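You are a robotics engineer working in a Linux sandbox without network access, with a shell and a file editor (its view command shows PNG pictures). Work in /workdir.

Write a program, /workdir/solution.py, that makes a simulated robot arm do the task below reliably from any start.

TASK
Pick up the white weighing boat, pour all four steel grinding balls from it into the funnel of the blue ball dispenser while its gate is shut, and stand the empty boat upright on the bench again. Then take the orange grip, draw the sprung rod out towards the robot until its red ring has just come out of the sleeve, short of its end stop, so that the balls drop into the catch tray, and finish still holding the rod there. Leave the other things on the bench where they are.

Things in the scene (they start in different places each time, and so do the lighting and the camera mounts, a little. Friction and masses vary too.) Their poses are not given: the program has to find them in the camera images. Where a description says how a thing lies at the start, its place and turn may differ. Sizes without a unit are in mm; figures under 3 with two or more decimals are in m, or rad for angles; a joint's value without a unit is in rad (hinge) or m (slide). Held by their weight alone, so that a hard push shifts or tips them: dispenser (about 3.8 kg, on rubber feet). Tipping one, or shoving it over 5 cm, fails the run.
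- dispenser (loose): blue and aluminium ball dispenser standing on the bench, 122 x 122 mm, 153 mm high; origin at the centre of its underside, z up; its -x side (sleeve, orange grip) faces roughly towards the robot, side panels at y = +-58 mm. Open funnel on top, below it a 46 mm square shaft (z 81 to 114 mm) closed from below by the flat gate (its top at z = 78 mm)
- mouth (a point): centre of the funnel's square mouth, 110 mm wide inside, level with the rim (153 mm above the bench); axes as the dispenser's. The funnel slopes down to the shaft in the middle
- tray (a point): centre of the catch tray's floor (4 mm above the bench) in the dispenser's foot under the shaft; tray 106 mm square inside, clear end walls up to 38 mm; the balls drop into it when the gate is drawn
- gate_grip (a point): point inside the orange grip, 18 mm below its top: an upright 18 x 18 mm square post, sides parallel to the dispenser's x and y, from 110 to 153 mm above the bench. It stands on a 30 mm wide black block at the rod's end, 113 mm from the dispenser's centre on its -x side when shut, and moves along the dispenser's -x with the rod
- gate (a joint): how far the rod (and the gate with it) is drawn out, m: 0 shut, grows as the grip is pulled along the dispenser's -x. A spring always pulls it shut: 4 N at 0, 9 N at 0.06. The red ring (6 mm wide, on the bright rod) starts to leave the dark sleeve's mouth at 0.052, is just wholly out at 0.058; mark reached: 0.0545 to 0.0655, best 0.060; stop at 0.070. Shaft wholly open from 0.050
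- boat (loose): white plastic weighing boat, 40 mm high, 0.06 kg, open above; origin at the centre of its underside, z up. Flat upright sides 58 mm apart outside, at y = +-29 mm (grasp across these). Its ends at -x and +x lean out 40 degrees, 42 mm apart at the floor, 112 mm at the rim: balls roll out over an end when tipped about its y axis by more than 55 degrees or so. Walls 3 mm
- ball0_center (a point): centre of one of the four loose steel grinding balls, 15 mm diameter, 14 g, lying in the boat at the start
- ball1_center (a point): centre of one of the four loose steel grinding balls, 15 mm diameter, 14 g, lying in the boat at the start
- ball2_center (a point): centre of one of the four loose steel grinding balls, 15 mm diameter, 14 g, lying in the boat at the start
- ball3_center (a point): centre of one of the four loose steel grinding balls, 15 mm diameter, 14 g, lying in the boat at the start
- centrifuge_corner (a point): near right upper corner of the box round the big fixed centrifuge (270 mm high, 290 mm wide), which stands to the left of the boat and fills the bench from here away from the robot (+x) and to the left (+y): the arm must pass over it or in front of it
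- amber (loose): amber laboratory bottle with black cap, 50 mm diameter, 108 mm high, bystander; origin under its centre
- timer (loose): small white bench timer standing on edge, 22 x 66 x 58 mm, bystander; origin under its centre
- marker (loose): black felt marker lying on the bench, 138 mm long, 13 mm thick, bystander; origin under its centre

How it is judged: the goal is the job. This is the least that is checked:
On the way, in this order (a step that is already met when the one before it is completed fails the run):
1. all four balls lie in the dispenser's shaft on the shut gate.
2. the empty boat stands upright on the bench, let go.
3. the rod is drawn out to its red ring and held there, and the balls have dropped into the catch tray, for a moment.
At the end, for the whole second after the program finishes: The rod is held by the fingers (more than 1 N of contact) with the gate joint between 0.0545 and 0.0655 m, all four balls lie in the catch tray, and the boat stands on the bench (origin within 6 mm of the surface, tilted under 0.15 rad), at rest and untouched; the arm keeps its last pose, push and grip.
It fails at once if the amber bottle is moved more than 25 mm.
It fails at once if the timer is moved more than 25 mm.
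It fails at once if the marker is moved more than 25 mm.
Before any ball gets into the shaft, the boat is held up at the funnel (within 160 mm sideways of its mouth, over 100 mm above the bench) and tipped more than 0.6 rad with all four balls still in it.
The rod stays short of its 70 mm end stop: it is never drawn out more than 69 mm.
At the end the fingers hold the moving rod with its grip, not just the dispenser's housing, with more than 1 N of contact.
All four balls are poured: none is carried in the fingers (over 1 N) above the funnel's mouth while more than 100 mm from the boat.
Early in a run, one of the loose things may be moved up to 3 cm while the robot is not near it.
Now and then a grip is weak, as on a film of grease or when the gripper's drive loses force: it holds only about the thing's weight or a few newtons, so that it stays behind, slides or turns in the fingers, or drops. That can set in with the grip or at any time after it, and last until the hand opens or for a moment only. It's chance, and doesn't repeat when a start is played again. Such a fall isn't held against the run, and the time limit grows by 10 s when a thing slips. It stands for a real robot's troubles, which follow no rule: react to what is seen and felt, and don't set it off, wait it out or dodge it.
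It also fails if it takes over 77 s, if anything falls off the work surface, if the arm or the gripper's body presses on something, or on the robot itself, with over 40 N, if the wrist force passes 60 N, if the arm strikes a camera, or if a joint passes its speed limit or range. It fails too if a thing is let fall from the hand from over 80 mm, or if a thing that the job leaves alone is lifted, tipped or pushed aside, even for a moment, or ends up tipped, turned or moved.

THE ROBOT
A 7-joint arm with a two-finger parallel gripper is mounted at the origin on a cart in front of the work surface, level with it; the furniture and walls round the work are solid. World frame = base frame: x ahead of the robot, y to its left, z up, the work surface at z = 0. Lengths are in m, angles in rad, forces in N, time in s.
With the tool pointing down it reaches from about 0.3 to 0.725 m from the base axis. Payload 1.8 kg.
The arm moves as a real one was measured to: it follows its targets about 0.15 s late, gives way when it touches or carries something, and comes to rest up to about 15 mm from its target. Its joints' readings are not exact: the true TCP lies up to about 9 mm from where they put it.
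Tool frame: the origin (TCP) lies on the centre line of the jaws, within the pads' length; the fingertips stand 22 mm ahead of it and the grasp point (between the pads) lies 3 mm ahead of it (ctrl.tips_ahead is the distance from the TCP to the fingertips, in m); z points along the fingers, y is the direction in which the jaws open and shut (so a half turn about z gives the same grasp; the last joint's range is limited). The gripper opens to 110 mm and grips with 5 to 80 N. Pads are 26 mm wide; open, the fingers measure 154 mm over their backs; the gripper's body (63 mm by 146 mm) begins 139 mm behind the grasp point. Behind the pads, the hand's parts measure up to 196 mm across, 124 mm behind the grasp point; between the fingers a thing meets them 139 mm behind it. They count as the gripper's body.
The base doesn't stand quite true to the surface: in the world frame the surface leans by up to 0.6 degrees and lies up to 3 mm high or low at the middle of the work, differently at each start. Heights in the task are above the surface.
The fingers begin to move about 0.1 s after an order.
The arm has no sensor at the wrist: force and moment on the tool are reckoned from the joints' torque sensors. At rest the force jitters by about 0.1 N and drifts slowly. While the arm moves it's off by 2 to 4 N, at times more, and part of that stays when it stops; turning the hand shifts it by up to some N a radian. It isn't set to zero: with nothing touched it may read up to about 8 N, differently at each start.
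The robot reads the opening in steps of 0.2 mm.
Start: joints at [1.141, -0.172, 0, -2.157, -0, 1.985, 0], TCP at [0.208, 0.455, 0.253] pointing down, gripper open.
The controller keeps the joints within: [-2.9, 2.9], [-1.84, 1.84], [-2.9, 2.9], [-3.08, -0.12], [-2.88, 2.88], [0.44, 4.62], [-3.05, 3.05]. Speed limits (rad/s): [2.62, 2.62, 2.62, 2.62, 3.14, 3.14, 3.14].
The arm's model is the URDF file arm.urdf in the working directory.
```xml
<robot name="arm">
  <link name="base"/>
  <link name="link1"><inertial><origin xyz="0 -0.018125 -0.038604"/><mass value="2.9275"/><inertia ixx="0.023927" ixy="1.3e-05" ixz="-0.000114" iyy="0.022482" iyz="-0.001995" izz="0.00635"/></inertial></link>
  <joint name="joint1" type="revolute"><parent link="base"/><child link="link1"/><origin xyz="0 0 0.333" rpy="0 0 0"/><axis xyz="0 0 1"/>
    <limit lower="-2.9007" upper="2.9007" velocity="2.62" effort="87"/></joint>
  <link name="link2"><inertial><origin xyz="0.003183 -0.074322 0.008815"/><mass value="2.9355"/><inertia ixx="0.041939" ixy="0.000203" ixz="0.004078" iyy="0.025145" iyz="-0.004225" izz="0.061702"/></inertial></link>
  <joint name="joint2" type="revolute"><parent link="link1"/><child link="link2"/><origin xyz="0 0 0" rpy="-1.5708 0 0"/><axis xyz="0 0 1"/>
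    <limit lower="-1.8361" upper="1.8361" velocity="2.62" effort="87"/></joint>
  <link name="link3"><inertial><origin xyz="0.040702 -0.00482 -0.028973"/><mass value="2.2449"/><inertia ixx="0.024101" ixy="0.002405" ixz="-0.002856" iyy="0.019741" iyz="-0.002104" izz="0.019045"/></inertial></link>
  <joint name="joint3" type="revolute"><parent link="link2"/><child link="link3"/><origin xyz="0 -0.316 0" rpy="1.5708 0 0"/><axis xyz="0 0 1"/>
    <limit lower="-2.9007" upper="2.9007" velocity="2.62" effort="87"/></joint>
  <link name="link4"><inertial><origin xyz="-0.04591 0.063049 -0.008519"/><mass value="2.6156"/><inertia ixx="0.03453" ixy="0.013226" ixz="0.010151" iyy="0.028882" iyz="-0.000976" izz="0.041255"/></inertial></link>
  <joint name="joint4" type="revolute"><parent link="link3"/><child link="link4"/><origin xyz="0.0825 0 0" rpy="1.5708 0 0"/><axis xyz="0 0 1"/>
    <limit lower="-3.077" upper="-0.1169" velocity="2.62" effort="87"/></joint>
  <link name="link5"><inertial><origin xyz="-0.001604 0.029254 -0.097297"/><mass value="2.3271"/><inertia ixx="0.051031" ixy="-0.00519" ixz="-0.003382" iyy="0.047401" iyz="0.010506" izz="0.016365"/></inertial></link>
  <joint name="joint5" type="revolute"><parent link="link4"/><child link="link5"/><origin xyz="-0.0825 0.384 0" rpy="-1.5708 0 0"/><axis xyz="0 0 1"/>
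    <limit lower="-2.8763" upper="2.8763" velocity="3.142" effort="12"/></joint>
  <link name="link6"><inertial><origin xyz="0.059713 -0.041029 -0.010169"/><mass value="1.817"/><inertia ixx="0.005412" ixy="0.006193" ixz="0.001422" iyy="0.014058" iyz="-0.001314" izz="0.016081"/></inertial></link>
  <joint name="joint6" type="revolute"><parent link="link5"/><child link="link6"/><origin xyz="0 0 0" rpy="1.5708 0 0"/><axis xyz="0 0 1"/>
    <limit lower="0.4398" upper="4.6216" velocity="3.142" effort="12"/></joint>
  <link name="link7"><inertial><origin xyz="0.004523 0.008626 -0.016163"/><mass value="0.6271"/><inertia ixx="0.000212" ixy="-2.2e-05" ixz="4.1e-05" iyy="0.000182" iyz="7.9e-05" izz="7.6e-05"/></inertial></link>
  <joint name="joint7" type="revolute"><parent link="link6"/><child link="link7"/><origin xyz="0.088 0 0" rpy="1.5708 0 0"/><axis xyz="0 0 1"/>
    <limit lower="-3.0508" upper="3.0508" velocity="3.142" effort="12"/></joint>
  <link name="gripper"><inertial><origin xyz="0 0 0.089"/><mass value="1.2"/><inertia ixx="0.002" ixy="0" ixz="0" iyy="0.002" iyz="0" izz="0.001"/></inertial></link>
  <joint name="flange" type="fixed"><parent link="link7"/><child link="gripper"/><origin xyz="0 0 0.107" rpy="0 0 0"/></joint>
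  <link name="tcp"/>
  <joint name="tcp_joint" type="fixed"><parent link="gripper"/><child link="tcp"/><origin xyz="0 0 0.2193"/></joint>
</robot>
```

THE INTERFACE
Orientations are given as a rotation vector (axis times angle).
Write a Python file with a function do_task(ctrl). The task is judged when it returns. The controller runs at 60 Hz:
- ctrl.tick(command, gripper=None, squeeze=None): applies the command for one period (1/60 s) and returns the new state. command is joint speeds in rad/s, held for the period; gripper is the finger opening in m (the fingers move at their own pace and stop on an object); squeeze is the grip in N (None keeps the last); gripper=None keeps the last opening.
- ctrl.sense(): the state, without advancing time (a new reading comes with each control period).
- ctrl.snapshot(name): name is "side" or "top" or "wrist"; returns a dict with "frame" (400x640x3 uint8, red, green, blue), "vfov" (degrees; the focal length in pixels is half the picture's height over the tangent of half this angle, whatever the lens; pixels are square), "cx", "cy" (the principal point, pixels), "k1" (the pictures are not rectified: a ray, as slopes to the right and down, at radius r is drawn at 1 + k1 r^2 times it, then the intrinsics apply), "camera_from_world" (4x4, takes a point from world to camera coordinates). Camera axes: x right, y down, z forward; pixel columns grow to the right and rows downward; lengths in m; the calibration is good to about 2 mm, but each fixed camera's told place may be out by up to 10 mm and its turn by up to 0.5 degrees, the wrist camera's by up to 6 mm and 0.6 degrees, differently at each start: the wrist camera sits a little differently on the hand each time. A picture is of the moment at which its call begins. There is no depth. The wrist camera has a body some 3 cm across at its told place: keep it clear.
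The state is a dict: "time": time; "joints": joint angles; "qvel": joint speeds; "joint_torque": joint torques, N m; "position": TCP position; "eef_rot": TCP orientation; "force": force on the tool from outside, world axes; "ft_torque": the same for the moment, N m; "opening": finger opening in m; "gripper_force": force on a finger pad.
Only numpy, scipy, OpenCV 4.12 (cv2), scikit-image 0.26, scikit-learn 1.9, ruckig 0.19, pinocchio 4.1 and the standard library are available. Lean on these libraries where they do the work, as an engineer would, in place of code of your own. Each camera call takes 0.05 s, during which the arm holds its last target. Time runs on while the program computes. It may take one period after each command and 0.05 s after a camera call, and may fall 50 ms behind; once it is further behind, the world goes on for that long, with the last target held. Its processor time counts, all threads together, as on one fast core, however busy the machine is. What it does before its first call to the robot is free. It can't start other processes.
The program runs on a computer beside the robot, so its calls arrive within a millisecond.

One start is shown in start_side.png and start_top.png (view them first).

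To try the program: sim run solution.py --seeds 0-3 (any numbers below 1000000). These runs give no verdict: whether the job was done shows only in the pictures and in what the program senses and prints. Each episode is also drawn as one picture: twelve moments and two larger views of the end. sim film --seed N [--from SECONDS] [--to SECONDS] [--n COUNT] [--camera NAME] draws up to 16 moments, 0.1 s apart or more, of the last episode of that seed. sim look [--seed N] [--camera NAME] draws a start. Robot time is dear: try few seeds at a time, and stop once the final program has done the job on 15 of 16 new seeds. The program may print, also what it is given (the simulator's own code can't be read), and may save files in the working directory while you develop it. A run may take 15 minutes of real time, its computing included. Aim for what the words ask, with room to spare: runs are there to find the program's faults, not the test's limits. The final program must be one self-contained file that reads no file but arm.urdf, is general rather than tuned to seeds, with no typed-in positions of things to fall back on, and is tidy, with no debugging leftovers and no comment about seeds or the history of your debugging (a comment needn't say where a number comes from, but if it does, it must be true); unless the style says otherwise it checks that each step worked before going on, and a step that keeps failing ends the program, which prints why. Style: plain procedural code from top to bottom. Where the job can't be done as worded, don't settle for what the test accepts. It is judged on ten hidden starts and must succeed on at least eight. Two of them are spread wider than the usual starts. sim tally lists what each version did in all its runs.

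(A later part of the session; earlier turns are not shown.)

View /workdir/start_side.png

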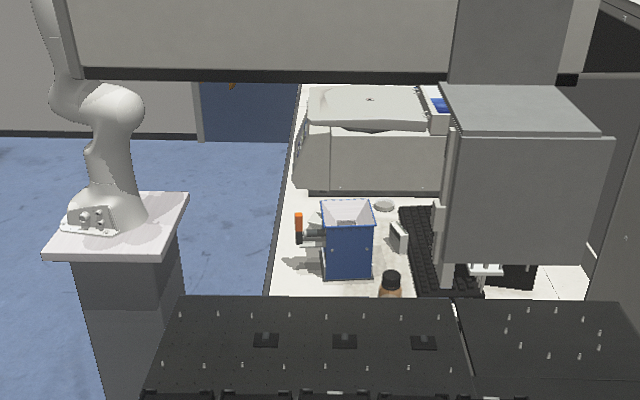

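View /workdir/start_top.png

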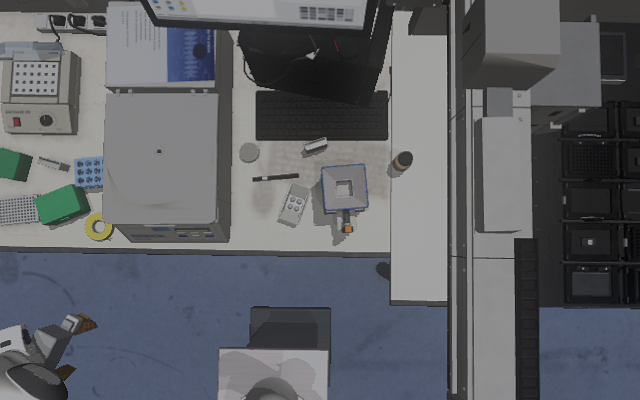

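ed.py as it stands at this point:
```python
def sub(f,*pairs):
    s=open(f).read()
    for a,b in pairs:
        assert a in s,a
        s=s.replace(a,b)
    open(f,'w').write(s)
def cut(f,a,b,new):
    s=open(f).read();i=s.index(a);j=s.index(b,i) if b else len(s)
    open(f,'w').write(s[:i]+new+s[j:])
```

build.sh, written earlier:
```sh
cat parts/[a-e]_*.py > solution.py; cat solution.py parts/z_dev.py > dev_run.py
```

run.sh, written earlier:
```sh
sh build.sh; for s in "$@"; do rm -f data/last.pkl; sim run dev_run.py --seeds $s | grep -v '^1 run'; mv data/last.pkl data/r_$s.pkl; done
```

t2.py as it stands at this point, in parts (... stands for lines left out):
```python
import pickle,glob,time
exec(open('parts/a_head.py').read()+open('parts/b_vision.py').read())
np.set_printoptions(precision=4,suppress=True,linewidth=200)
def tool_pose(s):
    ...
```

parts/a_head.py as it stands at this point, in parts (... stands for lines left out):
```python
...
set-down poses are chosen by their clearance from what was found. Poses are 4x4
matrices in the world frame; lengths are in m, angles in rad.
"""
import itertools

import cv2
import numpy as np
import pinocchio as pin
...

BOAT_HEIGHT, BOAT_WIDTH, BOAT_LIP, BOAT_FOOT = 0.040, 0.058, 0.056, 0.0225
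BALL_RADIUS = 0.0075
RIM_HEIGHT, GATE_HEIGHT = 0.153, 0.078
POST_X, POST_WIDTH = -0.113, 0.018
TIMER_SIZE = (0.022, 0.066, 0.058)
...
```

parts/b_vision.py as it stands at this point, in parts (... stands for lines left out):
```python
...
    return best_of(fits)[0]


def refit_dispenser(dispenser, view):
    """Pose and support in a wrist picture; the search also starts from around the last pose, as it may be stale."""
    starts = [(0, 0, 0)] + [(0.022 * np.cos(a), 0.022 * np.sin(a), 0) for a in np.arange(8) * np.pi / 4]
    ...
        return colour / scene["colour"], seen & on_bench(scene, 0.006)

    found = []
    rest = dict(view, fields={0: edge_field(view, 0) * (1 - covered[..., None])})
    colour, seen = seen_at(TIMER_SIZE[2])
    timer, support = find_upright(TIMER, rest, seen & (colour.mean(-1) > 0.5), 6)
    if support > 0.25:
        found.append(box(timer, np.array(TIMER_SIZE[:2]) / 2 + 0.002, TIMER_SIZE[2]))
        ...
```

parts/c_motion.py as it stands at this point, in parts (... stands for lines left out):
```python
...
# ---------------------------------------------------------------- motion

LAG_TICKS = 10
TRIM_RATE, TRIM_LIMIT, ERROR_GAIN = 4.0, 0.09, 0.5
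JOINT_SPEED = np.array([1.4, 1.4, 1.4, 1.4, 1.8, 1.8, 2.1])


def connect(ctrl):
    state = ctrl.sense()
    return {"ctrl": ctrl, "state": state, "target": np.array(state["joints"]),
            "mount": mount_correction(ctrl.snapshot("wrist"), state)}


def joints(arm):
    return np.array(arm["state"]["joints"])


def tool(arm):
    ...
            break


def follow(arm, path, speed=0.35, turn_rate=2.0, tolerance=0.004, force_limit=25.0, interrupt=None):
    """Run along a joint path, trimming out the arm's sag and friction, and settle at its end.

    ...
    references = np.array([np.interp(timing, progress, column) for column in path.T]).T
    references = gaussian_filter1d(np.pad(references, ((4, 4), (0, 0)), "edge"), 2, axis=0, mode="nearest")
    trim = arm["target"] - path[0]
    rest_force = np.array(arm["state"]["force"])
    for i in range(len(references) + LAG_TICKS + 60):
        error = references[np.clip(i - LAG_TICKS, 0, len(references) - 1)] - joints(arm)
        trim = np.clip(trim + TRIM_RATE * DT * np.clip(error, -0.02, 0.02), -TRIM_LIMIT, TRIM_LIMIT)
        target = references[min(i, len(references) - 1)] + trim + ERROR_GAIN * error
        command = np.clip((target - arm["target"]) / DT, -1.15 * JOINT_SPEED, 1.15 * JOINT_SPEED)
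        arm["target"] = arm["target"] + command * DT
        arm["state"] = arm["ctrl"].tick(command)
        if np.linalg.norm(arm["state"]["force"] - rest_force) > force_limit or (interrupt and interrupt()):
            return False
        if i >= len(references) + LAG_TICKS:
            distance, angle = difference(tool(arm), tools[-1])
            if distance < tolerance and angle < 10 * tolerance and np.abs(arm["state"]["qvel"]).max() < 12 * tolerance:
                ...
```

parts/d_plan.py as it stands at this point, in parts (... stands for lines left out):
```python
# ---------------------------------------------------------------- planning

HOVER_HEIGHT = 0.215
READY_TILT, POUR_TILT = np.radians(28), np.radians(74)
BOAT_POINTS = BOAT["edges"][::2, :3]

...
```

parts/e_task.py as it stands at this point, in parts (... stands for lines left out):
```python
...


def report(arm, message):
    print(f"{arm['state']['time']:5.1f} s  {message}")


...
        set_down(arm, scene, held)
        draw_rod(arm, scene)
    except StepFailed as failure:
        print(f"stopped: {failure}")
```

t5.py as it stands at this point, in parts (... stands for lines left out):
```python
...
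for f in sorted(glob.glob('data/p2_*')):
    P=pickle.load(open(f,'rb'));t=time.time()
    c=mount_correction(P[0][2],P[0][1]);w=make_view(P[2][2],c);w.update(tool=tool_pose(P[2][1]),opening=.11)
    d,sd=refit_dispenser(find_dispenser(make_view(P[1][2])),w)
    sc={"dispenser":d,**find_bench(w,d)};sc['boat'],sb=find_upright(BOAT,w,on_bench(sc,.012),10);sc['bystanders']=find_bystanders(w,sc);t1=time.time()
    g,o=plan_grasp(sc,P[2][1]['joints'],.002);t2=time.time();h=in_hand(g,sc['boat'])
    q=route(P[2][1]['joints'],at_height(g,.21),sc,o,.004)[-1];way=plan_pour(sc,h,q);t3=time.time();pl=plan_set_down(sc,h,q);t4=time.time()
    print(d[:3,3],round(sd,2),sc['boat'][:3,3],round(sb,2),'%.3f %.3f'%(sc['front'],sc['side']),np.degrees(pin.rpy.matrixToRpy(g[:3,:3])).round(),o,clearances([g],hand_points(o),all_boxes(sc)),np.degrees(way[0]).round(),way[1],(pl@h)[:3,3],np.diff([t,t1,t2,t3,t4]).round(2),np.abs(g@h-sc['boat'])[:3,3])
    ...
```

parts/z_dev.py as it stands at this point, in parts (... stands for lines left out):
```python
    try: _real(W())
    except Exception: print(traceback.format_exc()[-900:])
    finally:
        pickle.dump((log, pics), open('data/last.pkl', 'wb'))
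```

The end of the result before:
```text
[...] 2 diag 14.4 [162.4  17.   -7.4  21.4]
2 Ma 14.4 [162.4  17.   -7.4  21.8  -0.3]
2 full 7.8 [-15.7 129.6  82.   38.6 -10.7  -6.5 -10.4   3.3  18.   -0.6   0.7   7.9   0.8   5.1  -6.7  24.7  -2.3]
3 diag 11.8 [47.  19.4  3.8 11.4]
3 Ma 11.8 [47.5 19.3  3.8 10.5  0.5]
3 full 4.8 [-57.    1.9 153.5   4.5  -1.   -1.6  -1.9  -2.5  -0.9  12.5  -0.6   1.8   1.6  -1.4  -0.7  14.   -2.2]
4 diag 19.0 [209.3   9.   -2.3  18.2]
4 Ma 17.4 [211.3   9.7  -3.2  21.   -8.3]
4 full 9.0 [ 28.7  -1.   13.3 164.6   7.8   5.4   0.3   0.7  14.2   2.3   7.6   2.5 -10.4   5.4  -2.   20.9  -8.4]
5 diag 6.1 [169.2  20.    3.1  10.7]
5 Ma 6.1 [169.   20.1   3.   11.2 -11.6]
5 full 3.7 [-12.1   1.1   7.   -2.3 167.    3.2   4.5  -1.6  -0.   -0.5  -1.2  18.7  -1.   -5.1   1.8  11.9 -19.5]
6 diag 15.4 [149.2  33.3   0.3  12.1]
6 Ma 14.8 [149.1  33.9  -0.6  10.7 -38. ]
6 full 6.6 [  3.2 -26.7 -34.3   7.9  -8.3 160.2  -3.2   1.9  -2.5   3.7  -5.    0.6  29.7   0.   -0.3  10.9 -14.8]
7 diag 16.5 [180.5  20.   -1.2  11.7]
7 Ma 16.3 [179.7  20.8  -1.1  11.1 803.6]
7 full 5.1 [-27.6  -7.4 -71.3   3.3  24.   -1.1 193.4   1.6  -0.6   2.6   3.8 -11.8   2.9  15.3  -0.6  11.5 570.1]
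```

```bash
cd /workdir; python - <<'E'
from ed import *
f='parts/b_vision.py'
sub('parts/a_head.py',("import itertools\n","import itertools\nfrom collections import deque\n"))
cut(f,"def refit_dispenser","def box(",'''def without(view, covered):
    """The view with no edges in the covered pixels."""
    return dict(view, fields={0: edge_field(view, 0) * (1 - covered[..., None])})


def refit_dispenser(scene, view, covered):
    """Update the dispenser's pose if enough of it shows in a wrist picture; returns whether it did.

    The search also starts from around the last pose, as the dispenser may have been moved.
    """
    view = without(view, covered)
    starts = [(0, 0, 0)] + [(0.022 * np.cos(a), 0.022 * np.sin(a), 0) for a in np.arange(8) * np.pi / 4]
    rough = best_of(fit(DISPENSER, shifted(scene["dispenser"], start), view, (0.007, 0.007, 0.002, 0, 0, 0.06),
                        (6, 3, 3, 1.6, 1.6), 160) for start in starts)[0]
    dispenser, support = fit(DISPENSER, rough, view, (0.002, 0.002, 0.003, 0, 0, 0.015))
    pixels = project(view, apply(dispenser, visible_edges(DISPENSER, dispenser, view)[0]))
    in_sight = sample(1 - covered, pixels[None]).mean()
    found = in_sight > 0.4 and support > 0.25 * in_sight
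    if found:
        scene["dispenser"] = dispenser
    return found


def bench_map(view, scene):
    return on_map(view, silhouette(view, scene["dispenser"], DISPENSER_CORNERS) | finger_silhouette(view), 0)


def find_bench(view, scene):
    """The bench's colour, and the x of its front edge, where the blue floor ends."""
    colour, seen = bench_map(view, scene)
    around = colour[seen & (map_distance(scene["dispenser"], (0, 0)) < 0.25)]
    bench = np.median(around[around.sum(1) >= np.percentile(around.sum(1), 50)], 0)
    floor = seen & (colour[..., 2] / bench[2] > 1.25 * colour[..., 0] / bench[0] + 0.02)
    floor_rows = (floor.sum(1) > 0.3 * seen.sum(1)) & (MAP[:, 0, 0] < scene["dispenser"][0, 3])
    if not floor_rows.any():
        raise StepFailed("the bench's front edge is not to be seen")
    return bench, MAP[floor_rows, 0, 0].max() + 0.018


def find_centrifuge(view, scene):
    """The y of the dark plinth along the centrifuge's right side, or None if it is not in sight."""
    colour, seen = bench_map(view, scene)
    xs, ys = MAP[:, 0, 0], MAP[0, :, 1]
    deep = (xs > scene["front"] + 0.07) & (xs < scene["front"] + 0.30)
    grey = np.ma.array((colour / scene["colour"]).mean(-1), mask=~seen)[deep]
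    usable = (seen[deep].mean(0) > 0.3) & (ys > scene["dispenser"][1, 3])
    profile = np.where(usable, np.ma.median(grey, 0).filled(1), 1)
    return ys[np.argmax(profile < 0.75 * profile.min() + 0.25)] if profile.min() < 0.6 else None


''')
sub(f,('''    rest = dict(view, fields={0: edge_field(view, 0) * (1 - covered[..., None])})\n''',''),("find_upright(TIMER, rest,","find_upright(TIMER, without(view, covered),"))
s=open(f).read()+'''def renew(old, new):
    """The new boxes, and those old ones that are not among them."""
    def same(a, b):
        return a[1][2] == b[1][2] and difference(inv(a[0]), inv(b[0]))[0] < 0.05

    return new + [a for a in old if not any(same(a, b) for b in new)]


def rod_colours(view, dispenser, z):
    """Positions along the dispenser's x axis, and the hue and saturation seen there above the rod at height z."""
    along = np.arange(-0.21, -0.08, 0.0003)
    strip = [[[x, y, z] for y in np.linspace(-0.003, 0.003, 5)] for x in along]
    colours = sample(view["frame"], project(view, apply(dispenser, strip)))
    hsv = cv2.cvtColor(np.median(colours, 1, keepdims=True).astype(np.float32), cv2.COLOR_RGB2HSV)[:, 0]
    return along, hsv[:, 0], hsv[:, 1]


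def post_position(view, dispenser):
    """Where the orange post is along the dispenser's x axis, or None if it is not to be seen."""
    along, hue, saturation = rod_colours(view, dispenser, RIM_HEIGHT)
    orange = along[(hue > 12) & (hue < 50) & (saturation > 0.5)]
    return np.median(orange) if len(orange) > 30 else None


def red_ring_length(view, dispenser):
    along, hue, saturation = rod_colours(view, dispenser, ROD_HEIGHT)
    return (((hue < 10) | (hue > 340)) & (saturation > 0.45)).sum() * (along[1] - along[0])


'''
open(f,'w').write(s)
sub('parts/a_head.py',("RIM_HEIGHT, GATE_HEIGHT = 0.153, 0.078","RIM_HEIGHT, ROD_HEIGHT, GATE_HEIGHT = 0.153, 0.105, 0.078"))
f='parts/c_motion.py'
sub(f,("""TRIM_RATE, TRIM_LIMIT, ERROR_GAIN = 4.0, 0.09, 0.5
""","""# How far each joint trails its target: by a dead band, and in proportion to its speed and acceleration.
FRICTION = np.array([0.010, 0.016, 0.012, 0.013, 0.019, 0.026, 0.016])
SPEED_LAG = np.array([0.165, 0.16, 0.155, 0.18, 0.167, 0.16, 0.185])
ACCELERATION_LAG = np.array([0.014, 0.022, 0.013, 0.020, 0.011, 0.011, 0.011])
TRIM_RATE, TRIM_LIMIT, ERROR_GAIN = 3.0, 0.07, 0.6
"""))
cut(f,"def follow(","def move(",'''def timed(path, speed, turn_rate):
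    """The joint path sampled once a period, starting and ending at rest."""
    tools = [tool_at(q) for q in path]
    steps = np.array([difference(A, B) for A, B in zip(tools, tools[1:])]) / (speed, turn_rate)
    steps = np.maximum(steps.max(1), (np.abs(np.diff(path, axis=0)) / JOINT_SPEED).max(1))
    progress = np.r_[0, np.cumsum(steps + 1e-6)]
    ticks = int(max(0.25, 1.57 * progress[-1], 1.2 * np.sqrt(progress[-1])) / DT)
    timing = progress[-1] * (1 - np.cos(np.linspace(0, np.pi, ticks))) / 2
    samples = np.array([np.interp(timing, progress, column) for column in path.T]).T
    return gaussian_filter1d(np.pad(samples, ((5, 5), (0, 0)), "edge"), 3, axis=0, mode="nearest")


def follow(arm, path, speed=0.35, turn_rate=2.0, tolerance=0.004, force_limit=25.0, interrupt=None):
    """Run along a joint path, making up for the arm's lag, friction and sag, and settle at its end.

    speed and turn_rate are the tool's peak rates. Returns False if it stopped early, because the force
    changed by more than force_limit or because interrupt() said so.
    """
    references = timed(path, speed, turn_rate)
    rates = np.gradient(references, DT, axis=0)
    lag = LAG_TICKS * DT
    leads = (SPEED_LAG - lag) * rates + (ACCELERATION_LAG - lag ** 2 / 2) * np.gradient(rates, DT, axis=0)
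    goal = tool_at(path[-1])
    friction = np.clip(arm["target"] - path[0], -FRICTION, FRICTION)
    trim = arm["target"] - path[0] - friction
    history = deque([path[0]], LAG_TICKS)
    rest_force = np.array(arm["state"]["force"])
    for tick in range(len(references) + LAG_TICKS + 50):
        i = min(tick, len(references) - 1)
        error = history[0] - joints(arm)
        push = rates[i] + 4 * (error - np.clip(error, -0.002, 0.002))
        friction += (FRICTION * np.sign(push) - friction) * np.minimum(np.abs(push) * DT / 0.002, 0.3)
        trim = np.clip(trim + TRIM_RATE * DT * np.clip(error, -0.02, 0.02), -TRIM_LIMIT, TRIM_LIMIT)
        target = references[i] + leads[i] + friction + trim + ERROR_GAIN * error
        command = np.clip((target - arm["target"]) / DT, -1.15 * JOINT_SPEED, 1.15 * JOINT_SPEED)
        arm["target"] = arm["target"] + command * DT
        before = arm["ctrl"].sense()["time"] if tick == 0 else now
        arm["state"] = arm["ctrl"].tick(command)
        now = arm["state"]["time"]
        history.extend([references[i]] * max(1, int((now - before) / DT - 0.1)))
        if np.linalg.norm(arm["state"]["force"] - rest_force) > force_limit or (interrupt and interrupt()):
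            wait(arm, 0.2)
            return False
        if tick >= len(references) + LAG_TICKS - 4:
            distance, angle = difference(tool(arm), goal)
            if distance < tolerance and angle < 10 * tolerance and np.abs(arm["state"]["qvel"]).max() < 15 * tolerance:
                break
    return True


''')
sub(f,('''        before = arm["ctrl"].sense()["time"] if tick == 0 else now
        arm["state"] = arm["ctrl"].tick(command)
        now = arm["state"]["time"]
        history.extend([references[i]] * max(1, int((now - before) / DT - 0.1)))
''','''        arm["state"] = arm["ctrl"].tick(command)
        history.extend([references[i]] * max(1, int((arm["state"]["time"] - clock) / DT + 0.1)))
        clock = arm["state"]["time"]
'''),('''    rest_force = np.array(arm["state"]["force"])
''','''    rest_force, clock = np.array(arm["state"]["force"]), arm["state"]["time"]
'''))
s=open('parts/d_plan.py').read()+'''def plan_lift(scene, held, T):
    """A place beside T from which the boat can rise straight up, as it may lie under the rod."""
    shifts = np.array([(0, 0, 0)] + [(r * np.cos(a), r * np.sin(a), 0) for r in (0.015, 0.03, 0.045)
                                     for a in np.arange(12) * np.pi / 6])
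    poses = [shifted(T, shift) for shift in shifts]
    room = clearances(poses, np.r_[hand_points(BOAT_WIDTH), apply(held, BOAT_POINTS)], all_boxes(scene))
    return poses[np.argmax(np.minimum(room, 0.012) - 0.1 * np.linalg.norm(shifts, axis=1))]


def plan_funnel_look(arm, scene, held, way):
    """A pose near the pouring pose from which the funnel shows above the boat in the wrist picture; or None."""
    for tipped in (READY_TILT, READY_TILT / 2, 0):
        T = pour_pose(scene, held, way, tipped)
        camera = T @ arm["camera"]
        sight = camera[:3, :3] @ [0, -0.33, 1]
        mouth = apply(scene["dispenser"], [0, 0, RIM_HEIGHT])
        shift = mouth - camera[:3, 3] - sight * (mouth[2] - camera[2, 3]) / sight[2]
        if route(joints(arm), shifted(T, shift), scene, BOAT_WIDTH) is not None:
            return shifted(T, shift)
    return None


def plan_shaft_look(arm, scene, offset):
    """A pose with the camera over the shaft, offset along the dispenser's x axis."""
    for yaw in (0, -0.5, -1.0, -1.5):
        T = hand_pose((0, 0, HOVER_HEIGHT), yaw, -0.35)
        T = scene["dispenser"] @ shifted(T, [offset, 0, 0] - (T @ arm["camera"])[:3, 3] * (1, 1, 0))
        if route(joints(arm), T, scene, arm["state"]["opening"]) is not None:
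            return T
    raise StepFailed("the camera cannot be brought over the shaft")


def plan_post_grasp(scene, q):
    """The tool's pose on the post, in the dispenser's frame, leaning so that the whole pull is within reach."""
    dispenser = scene["dispenser"]
    for pitch in (-0.35, -0.2, -0.5, -0.05, -0.65):
        grasp = hand_pose((POST_X - 0.001, 0, 0.141), 0, pitch)
        there = route(q, dispenser @ at_height(grasp, POST_APPROACH_HEIGHT), scene, POST_OPENING)
        path = None if there is None else joint_path(
            there[-1], [dispenser @ grasp, dispenser @ shifted(grasp, (-GATE_GOAL - 0.005, 0, 0))])
        if path is not None and path_clearance(path, scene, POST_OPENING) > 0.008:
            return grasp
    raise StepFailed("the orange grip is out of reach")


'''
s=s.replace("HOVER_HEIGHT = 0.215\n","HOVER_HEIGHT, POST_APPROACH_HEIGHT = 0.215, 0.20\nRELEASE_OPENING, POST_OPENING = 0.08, 0.05\nGATE_GOAL = 0.060\n")
open('parts/d_plan.py','w').write(s)
cut(f,"def connect(","def joints(",'''def connect(ctrl):
    """The record of the arm that all motions share: its state, its joint target and its camera's mount."""
    state = ctrl.sense()
    shot = ctrl.snapshot("wrist")
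    return {"ctrl": ctrl, "state": state, "target": np.array(state["joints"]), "mount": mount_correction(shot, state),
            "camera": inv(shot["camera_from_world"] @ tool_pose(state))}


''')
E
cat > parts/e_task.py <<'E'
# ---------------------------------------------------------------- the job

BOAT_SQUEEZE, POST_SQUEEZE = 30.0, 50.0
BOAT_SUPPORT = 0.28
ATTEMPTS = 4


def report(arm, message):
    print(f"{arm['state']['time']:5.1f} s  {message}")


def survey(arm):
    """Find everything from above the bench's front edge; returns the scene."""
    scene = {"dispenser": find_dispenser(make_view(arm["ctrl"].snapshot("top")))}
    lookout = hand_pose((0.41, np.clip(scene["dispenser"][1, 3] + 0.11, -0.16, -0.06), 0.36), 0, -0.42)
    follow(arm, np.linspace(joints(arm), solve_joints(lookout, joints(arm)), 20), speed=0.8, tolerance=0.008)
    for _ in range(ATTEMPTS):
        view = wrist_view(arm)
        if refit_dispenser(scene, view, finger_silhouette(view)):
            scene["colour"], scene["front"] = find_bench(view, scene)
            scene["side"] = find_centrifuge(view, scene)
            if scene["side"] is not None:
                scene["boat"], support = find_upright(BOAT, view, on_bench(scene, 0.012), 10)
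                if support > BOAT_SUPPORT:
                    scene["bystanders"] = find_bystanders(view, scene)
                    return scene
        aside = np.sign(scene["dispenser"][1, 3] + 0.09 - tool(arm)[1, 3])
        move(arm, shifted(tool(arm), (0.01, 0.06 * aside, 0)))
    raise StepFailed("the dispenser, the centrifuge or the boat is not to be seen")


def look_at_boat(arm, scene, reach):
    """Update the standing boat, sought within reach of its last place, and its neighbours; returns success."""
    view = wrist_view(arm)
    refit_dispenser(scene, view, finger_silhouette(view))
    side = find_centrifuge(view, scene)
    if side is not None and abs(side - scene["side"]) < 0.02:
        scene["side"] = side
    boat, support = find_upright(BOAT, view, on_bench(scene, 0.005) & (map_distance(scene["boat"], (0, 0)) < reach), 6)
    if support > BOAT_SUPPORT:
        scene["boat"] = boat
        scene["bystanders"] = renew(scene["bystanders"], find_bystanders(view, scene))
    return support > BOAT_SUPPORT


def find_boat_again(arm, scene):
    """After the boat has been let go: make sure that it stands upright, and find where."""
    if look_at_boat(arm, scene, 0.07):
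        return
    for x in (0.02, -0.04):
        travel(arm, hand_pose((scene["front"] + x, np.clip(scene["boat"][1, 3], -0.16, -0.04), 0.33), 0, -0.42), scene)
        if look_at_boat(arm, scene, 0.5):
            return
    raise StepFailed("the boat does not stand upright on the bench")


def check_grip(arm, grip):
    """Look at the boat in the jaws and update the grip's record; returns whether the boat has stayed put."""
    view = wrist_view(arm)
    expected = view["tool"] @ grip["held"]
    boat, support = fit(BOAT, expected, view, (0.002, 0.001, 0.002, 0.01, 0.04, 0.01), (3, 1.6, 1.6, 0.9, 0.9, 0.9), 160)
    if support < 0.75 * grip["support"]:
        pivot = view["tool"] @ pose((0, 0, 0.008))
        starts = [shifted(pivot @ pose(pitch=turn) @ inv(pivot) @ expected, -sunk * UP)
                  for turn in (0, -0.25, 0.25, -0.5, 0.5, -0.8, 0.8) for sunk in (0.003, 0.017)]
        rough = best_of(fit(BOAT, start, view, (0.005, 0.001, 0.005, 0, 0.1, 0), (6, 3, 3, 1.6, 1.6), 130)
                        for start in starts)[0]
        boat, support = best_of([(boat, support), fit(BOAT, rough, view, (0.002, 0.001, 0.002, 0.01, 0.04, 0.01))])
    grip["checked"] = arm["state"]["time"]
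    if support > 0.2:
        grip["held"] = inv(view["tool"]) @ boat
        grip["balls"] = balls_in_boat(view, boat)
    distance, angle = difference(grip["held"], grip["first"])
    grip["slipped"] |= distance > 0.006 or angle > 0.13
    return not grip["slipped"] and not boat_is_gone(arm)


def boat_is_gone(arm):
    return arm["state"]["opening"] < BOAT_WIDTH - 0.008


def watch(arm, grip):
    """An interrupt for motions with the boat: true when the grip is felt to weaken or the boat is seen to slip."""
    def trouble():
        grip["slipped"] |= boat_is_gone(arm) or arm["state"]["gripper_force"] < 0.3 * BOAT_SQUEEZE
        if not grip["slipped"] and arm["state"]["time"] > grip["checked"] + 0.6:
            check_grip(arm, grip)
        return grip["slipped"]

    return trouble


def let_go(arm):
    set_fingers(arm, RELEASE_OPENING)
    move(arm, at_height(tool(arm), max(HOVER_HEIGHT, tool(arm)[2, 3])), speed=0.3, tolerance=0.008)


def pick_boat(arm, scene):
    """Grasp the boat and raise it a little; returns the grip's record, or None with the hand free again."""
    grasp, opening = plan_grasp(scene, joints(arm), 0.002)
    travel(arm, at_height(grasp, HOVER_HEIGHT), scene)
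    find_boat_again(arm, scene)
    grasp, opening = plan_grasp(scene, joints(arm), 0.01)
    wait(arm, DT, opening)
    hover = at_height(grasp, HOVER_HEIGHT - 0.015)
    distance, angle = difference(tool(arm), hover)
    if distance > 0.03 or angle > 0.05:
        travel(arm, hover, scene)
    if move(arm, hover, shifted(grasp, 0.05 * UP), speed=0.25, tolerance=0.002, force_limit=15):
        boat, support = fit(BOAT, scene["boat"], wrist_view(arm), (0.003, 0.003, 0.003, 0, 0, 0.02))
        if support > BOAT_SUPPORT:
            grasp = boat @ inv(scene["boat"]) @ grasp
            scene["boat"] = boat
        move(arm, shifted(grasp, 0.041 * UP), grasp, speed=0.08, tolerance=0.0015, force_limit=10)
    if difference(tool(arm), grasp)[0] < 0.008:
        held = in_hand(tool(arm), scene["boat"])
        set_fingers(arm, BOAT_WIDTH - 0.018, BOAT_SQUEEZE)
        view = wrist_view(arm)
        boat, support = fit(BOAT, view["tool"] @ held, view, (0.003, 0.001, 0.003, 0.01, 0.05, 0.01))
        held = inv(view["tool"]) @ boat
        grip = {"held": held, "first": held, "support": support, "slipped": False, "checked": 0.0, "balls": None}
        if abs(arm["state"]["opening"] - BOAT_WIDTH) < 0.005 and support > 0.2:
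            grasped = tool(arm)
            move(arm, shifted(grasped, 0.016 * UP), speed=0.08)
            if check_grip(arm, grip):
                return grip
            move(arm, shifted(tool(arm), -UP * max(0, boat_altitude(arm, scene, grip))), speed=0.06, force_limit=6)
    let_go(arm)
    return None


def boat_altitude(arm, scene, grip):
    """Height of the held boat's lowest corner above the bench."""
    return apply(tool(arm) @ grip["held"], BOAT_CORNERS)[:, 2].min() - scene["boat"][2, 3]


def pour(arm, scene, grip):
    """Carry the boat to the funnel and tip it; returns whether it was then seen to be empty."""
    options = {"interrupt": watch(arm, grip), "speed": 0.25}
    clear = plan_lift(scene, grip["held"], tool(arm))
    if difference(clear, tool(arm))[0] > 0.001 and not move(arm, clear, **options):
        return False
    if not move(arm, carried(clear, grip["held"], scene), tolerance=0.008, **options):
        return False
    way = plan_pour(scene, grip["held"], joints(arm))
    if way is None:
        return False
    lookout = plan_funnel_look(arm, scene, grip["held"], way)
    for goal in (lookout, None)[lookout is None:]:
        goal = pour_pose(scene, grip["held"], way, READY_TILT) if goal is None else goal
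        if not travel(arm, goal, scene, turn_rate=1.6, **options):
            return False
        if goal is lookout or lookout is None:
            view = wrist_view(arm)
            refit_dispenser(scene, view, finger_silhouette(view) | silhouette(view, view["tool"] @ grip["held"], BOAT_CORNERS))
    for last_tilt in (POUR_TILT, POUR_TILT + 0.12):
        if not move(arm, *pour_waypoints(scene, grip["held"], way, READY_TILT, last_tilt), turn_rate=0.55, **options):
            return False
        wait(arm, 0.3)
        steady = check_grip(arm, grip)
        emptied = grip["balls"] == 0 and tilt(tool(arm) @ grip["held"]) > POUR_TILT - 0.2
        if steady:
            steady = move(arm, *pour_waypoints(scene, grip["held"], way, last_tilt, READY_TILT)[::-1][:3][::-1],
                          turn_rate=1.4, tolerance=0.008, **options)
        if emptied or not steady:
            return emptied
    return False


def set_down(arm, scene, grip):
    """Stand the boat on the bench, allowing for how it has turned in the jaws, and let go."""
    def gone():
        return boat_is_gone(arm)

    if grip["slipped"]:
        check_grip(arm, grip)
    if not gone():
        place = plan_set_down(scene, grip["held"], joints(arm))
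        stand = place @ grip["held"]
        if boat_altitude(arm, scene, grip) < RIM_HEIGHT - 0.02 and not over_funnel(arm, scene):
            stand = pose([*(tool(arm) @ grip["held"])[:2, 3], stand[2, 3]], heading(tool(arm)))
        else:
            travel(arm, carried(place, grip["held"], scene), scene, speed=0.3, tolerance=0.008, interrupt=gone)
        for height, speed, force_limit in ((0.015, 0.25, 12), (-0.004, 0.04, 5)):
            check_grip(arm, grip)
            if not gone():
                move(arm, shifted(stand, height * UP) @ inv(grip["held"]), speed=speed, force_limit=force_limit, interrupt=gone)
        scene["boat"] = stand
    if gone():
        report(arm, "the boat has dropped from the jaws")
    let_go(arm)
    find_boat_again(arm, scene)


def over_funnel(arm, scene):
    return tool(arm)[2, 3] > RIM_HEIGHT and np.linalg.norm((tool(arm) - scene["dispenser"])[:2, 3]) < 0.12


def balls_in_shaft(view, scene):
    return len(find_balls(view, scene["dispenser"], (0.018, 0.018), GATE_HEIGHT + BALL_RADIUS))


def count_poured_balls(arm, scene):
    most = 0
    for offset in (-0.01, 0.015, -0.035):
        travel(arm, plan_shaft_look(arm, scene, offset), scene, tolerance=0.006)
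        view = wrist_view(arm)
        refit_dispenser(scene, view, finger_silhouette(view))
        most = max(most, balls_in_shaft(view, scene))
        if most >= 4:
            break
    return most


def load_dispenser(arm, scene):
    """Pour the balls into the shaft and stand the boat down again, grasping afresh after a slip."""
    for _ in range(ATTEMPTS):
        grip = pick_boat(arm, scene)
        if grip is None:
            report(arm, "the boat did not come up with the hand")
            continue
        emptied = pour(arm, scene, grip)
        if grip["slipped"]:
            report(arm, "the boat slipped")
        set_down(arm, scene, grip)
        if emptied or balls_in_boat(wrist_view(arm), scene["boat"]) == 0:
            count = count_poured_balls(arm, scene)
            if count >= 4:
                report(arm, "four balls are in the shaft and the boat stands on the bench")
                return
            if emptied:
                raise StepFailed(f"the boat is empty, but only {count} balls are in the shaft")
    raise StepFailed("the balls could not be poured")


def grasp_post(arm, scene):
    """Close the jaws on the orange post; returns whether it is between them."""
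    grasp = plan_post_grasp(scene, joints(arm))
    wait(arm, DT, POST_OPENING)
    travel(arm, scene["dispenser"] @ at_height(grasp, POST_APPROACH_HEIGHT), scene)
    view = wrist_view(arm)
    refit_dispenser(scene, view, finger_silhouette(view))
    grasp = scene["dispenser"] @ grasp
    if not move(arm, shifted(grasp, 0.045 * UP), grasp, speed=0.12, tolerance=0.0015, force_limit=12):
        return False
    set_fingers(arm, 0.0, POST_SQUEEZE)
    return abs(arm["state"]["opening"] - POST_WIDTH) < 0.005


def pull_rod(arm, scene):
    """Draw the grasped rod to its mark; returns whether it stays there. If not, it is eased back."""
    def lost():
        return arm["state"]["opening"] < POST_WIDTH - 0.007

    dispenser = scene["dispenser"]
    outwards = -dispenser[:3, 0]
    start = tool(arm)
    shut = post_position(wrist_view(arm), dispenser)
    if shut is None:
        return False
    gate, aim = 0.0, GATE_GOAL - 0.002
    for _ in range(ATTEMPTS):
        move(arm, shifted(start, aim * outwards), speed=0.05, tolerance=0.001, interrupt=lost)
        wait(arm, 0.4)
        view = wrist_view(arm)
        post = post_position(view, dispenser)
        if lost() or post is None:
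            return False
        gate = shut - post
        slip = (view["tool"] - start)[:3, 3] @ outwards - gate
        if slip > 0.004:
            break
        if abs(gate - GATE_GOAL) < 0.002 and red_ring_length(view, dispenser) > 0.004:
            report(arm, f"the rod is held {1000 * gate:.1f} mm out, with its red ring showing")
            return True
        aim = GATE_GOAL + slip
    move(arm, shifted(tool(arm), -max(gate - 0.002, 0) * outwards), speed=0.1, force_limit=18, interrupt=lost)
    return False


def open_gate(arm, scene):
    for _ in range(ATTEMPTS):
        if grasp_post(arm, scene) and pull_rod(arm, scene):
            if balls_in_shaft(wrist_view(arm), scene):
                raise StepFailed("the gate is open, but a ball still shows in the shaft")
            return
        report(arm, "the grip on the rod did not hold")
        set_fingers(arm, POST_OPENING)
        move(arm, at_height(tool(arm), POST_APPROACH_HEIGHT), speed=0.2, tolerance=0.008)
    raise StepFailed("the rod could not be held at its mark")


def do_task(ctrl):
    try:
        arm = connect(ctrl)
        scene = survey(arm)
        load_dispenser(arm, scene)
        open_gate(arm, scene)
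    except StepFailed as failure:
        print(f"stopped: {failure}")
E
cat > parts/z_dev.py <<'E'


_real = do_task
def do_task(ctrl):
    import pickle, time, traceback
    log, pics, ev = [], [], []
    np.set_printoptions(precision=4, suppress=True, linewidth=200)
    class W:
        tips_ahead = ctrl.tips_ahead
        def sense(s): return ctrl.sense()
        def tick(s, c, gripper=None, squeeze=None):
            r = ctrl.tick(c, gripper, squeeze); log.append((np.array(c), gripper, r)); return r
        def snapshot(s, n):
            st = ctrl.sense(); r = ctrl.snapshot(n); pics.append((n, st, r)); return r
    G = globals()
    def spy(name, fmt, loud=True):
        f = G[name]
        def g(*a, **k):
            t0 = len(log); r = f(*a, **k); m = '%5.1f   [%d] %s %s' % (log[-1][2]['time'] if log else 0, len(pics) - 1, name, fmt(a, r, t0)); ev.append(m)
            if loud: print(m)
            return r
        G[name] = g
    spy('refit_dispenser', lambda a, r, t: '%s %s %.2f' % (r, a[0]['dispenser'][:3, 3], heading(a[0]['dispenser'])), False)
    spy('look_at_boat', lambda a, r, t: '%s %s side %.3f front %.3f by %d' % (r, a[1]['boat'][:3, 3], a[1]['side'], a[1]['front'], len(a[1]['bystanders'])), False)
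    spy('plan_grasp', lambda a, r, t: '%s %s room %s' % (np.degrees(pin.rpy.matrixToRpy(r[0][:3, :3])).round(), r[1], clearances([r[0]], hand_points(r[1]), all_boxes(a[0]))))
    spy('check_grip', lambda a, r, t: '%s %s balls %s' % (r, np.array(difference(a[1]['held'], a[1]['first'])), a[1]['balls']), False)
    spy('plan_funnel_look', lambda a, r, t: '%s %.0f %d' % (r is not None, np.degrees(a[3][0]), a[3][1]))
    spy('balls_in_shaft', lambda a, r, t: r)
    spy('red_ring_length', lambda a, r, t: '%.4f' % r, False)
    def dev(a, r, t):
        if len(a[1]) < 2: return ''
        P = np.array([tool_at(q)[:3, 3] for q in a[1]]); P = np.array([np.interp(np.linspace(0, len(P) - 1, 200), np.arange(len(P)), c) for c in P.T]).T
        X = np.array([l[2]['position'] for l in log[t::3]]); Fo = np.array([l[2]['force'] for l in log[t:]])
        return '%s dur %.1f len %.3f dev %.4f end %.4f dF %.1f' % (r, (len(log) - t) / 60, np.linalg.norm(P[-1] - P[0]), np.linalg.norm(X[:, None] - P, axis=2).min(1).max(), np.linalg.norm(log[-1][2]['position'] - P[-1]), np.linalg.norm(Fo - Fo[0], axis=1).max())
    spy('follow', dev, False)
    try: _real(W())
    except Exception: print(traceback.format_exc()[-900:])
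    finally:
        pickle.dump((log, pics), open('data/last.pkl', 'wb')); open('data/last.txt', 'w').write('\n'.join(ev) + '\n')
E
sed -i 's/mv data\/last.pkl data\/r_$s.pkl/mv data\/last.pkl data\/r_$s.pkl; mv data\/last.txt data\/r_$s.txt/' run.sh
python - <<'E'
from ed import *
sub('t5.py',('''    d,sd=refit_dispenser(find_dispenser(make_view(P[1][2])),w)
    sc={"dispenser":d,**find_bench(w,d)};''','''    sc={"dispenser":find_dispenser(make_view(P[1][2]))};sd=refit_dispenser(sc,w,finger_silhouette(w))*1;d=sc['dispenser']
    sc['colour'],sc['front']=find_bench(w,sc);sc['side']=find_centrifuge(w,sc);'''))
E
sh build.sh; OMP_NUM_THREADS=1 python t5.py && sh run.sh 36; cat data/r_36.txt
```

View /workdir/m.png

```text
[ 0.4941 -0.3497  0.0011] 1 [ 0.6454 -0.1277 -0.0055] 0.51 0.438 0.120 [180.  -0.  13.] 0.07 [0.0068] -75.0 -1 [ 0.6154 -0.1577 -0.0055] [0.48 0.7  0.04 0.02] [0. 0. 0.]
[ 0.5271 -0.2186 -0.0024] 1 [ 0.6166 -0.1196  0.0097] 0.58 0.442 0.126 [169. -40. -31.] 0.076 [0.0093] -165.0 1 [ 0.6166 -0.0896  0.0097] [0.48 0.11 0.06 0.03] [0.0018 0.0023 0.0002]
[ 0.5558 -0.247   0.0022] 1 [ 0.5844 -0.0904 -0.0041] 0.56 0.438 0.124 [180. -20. -32.] 0.086 [0.0168] -165.0 1 [ 0.5844 -0.0904 -0.0041] [0.47 0.09 0.03 0.03] [0. 0. 0.]
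[ 0.6184 -0.2149 -0.0057] 1 [ 0.4995 -0.0764  0.0035] 0.55 0.440 0.126 [180. -20. -55.] 0.086 [0.0507] -165.0 1 [ 0.4995 -0.0764  0.0035] [0.49 0.09 0.03 0.03] [0. 0. 0.]
[ 0.6153 -0.1839 -0.0025] 1 [ 0.646  -0.0652  0.0109] 0.45 0.442 0.126 [164. -30. -21.] 0.076 [0.013] 150.0 1 [0.616  0.0248 0.0109] [0.45 0.09 0.03 0.02] [0.0025 0.0045 0.0005]
[ 0.6033 -0.2915 -0.0012] 1 [ 0.5473 -0.1248  0.0012] 0.43 0.436 0.122 [180.  10.   3.] 0.086 [0.0172] -30.0 -1 [ 0.5473 -0.1248  0.0012] [0.46 0.28 0.04 0.03] [0. 0. 0.]
[ 0.6062 -0.378   0.0008] 1 [0.5566 0.0256 0.0056] 0.57 0.438 0.128 [180.  10. -56.] 0.086 [0.0503] 120.0 1 [0.5566 0.0256 0.0056] [0.47 0.3  0.11 0.03] [0. 0. 0.]
[ 0.5275 -0.2499 -0.0034] 1 [ 0.6315 -0.0671 -0.0026] 0.5 0.438 0.128 [180. -20.  67.] 0.07 [0.0109] 120.0 1 [ 0.6315 -0.0671 -0.0026] [0.46 0.09 0.03 0.03] [0. 0. 0.]
seed 36: ran (24.31 s, 2.34 s of it while the program computed)
  peaks (forces smoothed over 0.04 s; joint_speed as a share of its limit): {'wrist_N': 12.4, 'joint_speed': 0.61}
  printed:
      1.7   [2] plan_grasp [164. -30. -20.] 0.076 room [0.0141]
      4.7   [3] plan_grasp [-180.  -30.  -20.] 0.07 room [0.0184]
      8.2 s  the boat did not come up with the hand
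      8.2   [3] plan_grasp [-180.  -30.  -20.] 0.07 room [0.0184]
      9.7   [4] plan_grasp [-180.  -30.  -20.] 0.07 room [0.017]
     13.0 s  the boat did not come up with the hand
     13.0   [4] plan_grasp [-180.  -30.  -20.] 0.07 room [0.017]
     14.5   [5] plan_grasp [-180.  -30.  -21.] 0.07 room [0.0137]
     17.9 s  the boat did not come up with the hand
     17.9   [5] plan_grasp [174. -20. -21.] 0.076 room [0.0172]
     19.8   [6] plan_grasp [174. -20. -21.] 0.086 room [0.0166]
     23.0 s  the boat did not come up with the hand
    stopped: the balls could not be poured
seed 36 drawn, picture: /workdir/pics/film_22_36.png
  1.7   [1] follow True dur 1.6 len 0.569 dev 0.0091 end 0.0080 dF 6.1
  1.7   [2] refit_dispenser True [ 0.6191 -0.1857  0.0038] -0.18
  1.7   [2] plan_grasp [164. -30. -20.] 0.076 room [0.0141]
  4.7   [2] follow True dur 2.5 len 0.285 dev 0.0185 end 0.0227 dF 6.0
  4.7   [3] refit_dispenser True [ 0.6162 -0.2025  0.0031] -0.16
  4.7   [3] look_at_boat True [ 0.6539 -0.0575  0.0084] side 0.126 front 0.448 by 4
  4.7   [3] plan_grasp [-180.  -30.  -20.] 0.07 room [0.0184]
  6.9   [3] follow True dur 1.7 len 0.030 dev 0.0228 end 0.0343 dF 9.4
  7.2   [3] follow False dur 0.3 len 0.128 dev 0.0255 end 0.1125 dF 21.6
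  8.2   [3] follow True dur 0.5 len 0.005 dev 0.0055 end 0.0020 dF 2.9
  8.2   [3] plan_grasp [-180.  -30.  -20.] 0.07 room [0.0184]
  9.7   [3] follow True dur 1.4 len 0.018 dev 0.0416 end 0.0459 dF 12.5
  9.7   [4] refit_dispenser True [ 0.6168 -0.1995  0.0018] -0.17
  9.7   [4] look_at_boat True [ 0.6537 -0.0556  0.008 ] side 0.126 front 0.448 by 4
  9.7   [4] plan_grasp [-180.  -30.  -20.] 0.07 room [0.017]
 11.7   [4] follow True dur 1.6 len 0.049 dev 0.0340 end 0.0340 dF 10.6
 12.1   [4] follow False dur 0.3 len 0.105 dev 0.0338 end 0.1209 dF 23.9
 13.0   [4] follow True dur 0.5 len 0.004 dev 0.0047 end 0.0039 dF 1.7
 13.0   [4] plan_grasp [-180.  -30.  -20.] 0.07 room [0.017]
 14.5   [4] follow True dur 1.5 len 0.025 dev 0.0439 end 0.0376 dF 14.1
 14.5   [5] refit_dispenser True [ 0.6155 -0.1971  0.0017] -0.16
 14.5   [5] look_at_boat True [ 0.6513 -0.057   0.0103] side 0.126 front 0.448 by 3
 14.5   [5] plan_grasp [-180.  -30.  -21.] 0.07 room [0.0137]
 16.6   [5] follow True dur 1.6 len 0.041 dev 0.0360 end 0.0360 dF 8.9
 17.0   [5] follow False dur 0.4 len 0.135 dev 0.0157 end 0.1231 dF 18.8
 17.9   [5] follow True dur 0.5 len 0.000 dev 0.0000 end 0.0000 dF 0.8
 17.9   [5] plan_grasp [174. -20. -21.] 0.076 room [0.0172]
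 19.8   [5] follow True dur 1.7 len 0.029 dev 0.0256 end 0.0256 dF 7.7
 19.8   [6] refit_dispenser True [ 0.6149 -0.2025  0.0023] -0.17
 19.8   [6] look_at_boat True [ 0.6537 -0.0584  0.0099] side 0.126 front 0.448 by 3
 19.8   [6] plan_grasp [174. -20. -21.] 0.086 room [0.0166]
 21.6   [6] follow False dur 1.4 len 0.115 dev 0.0277 end 0.0053 dF 20.6
 23.0   [6] follow True dur 1.0 len 0.116 dev 0.0134 end 0.0074 dF 4.8
```

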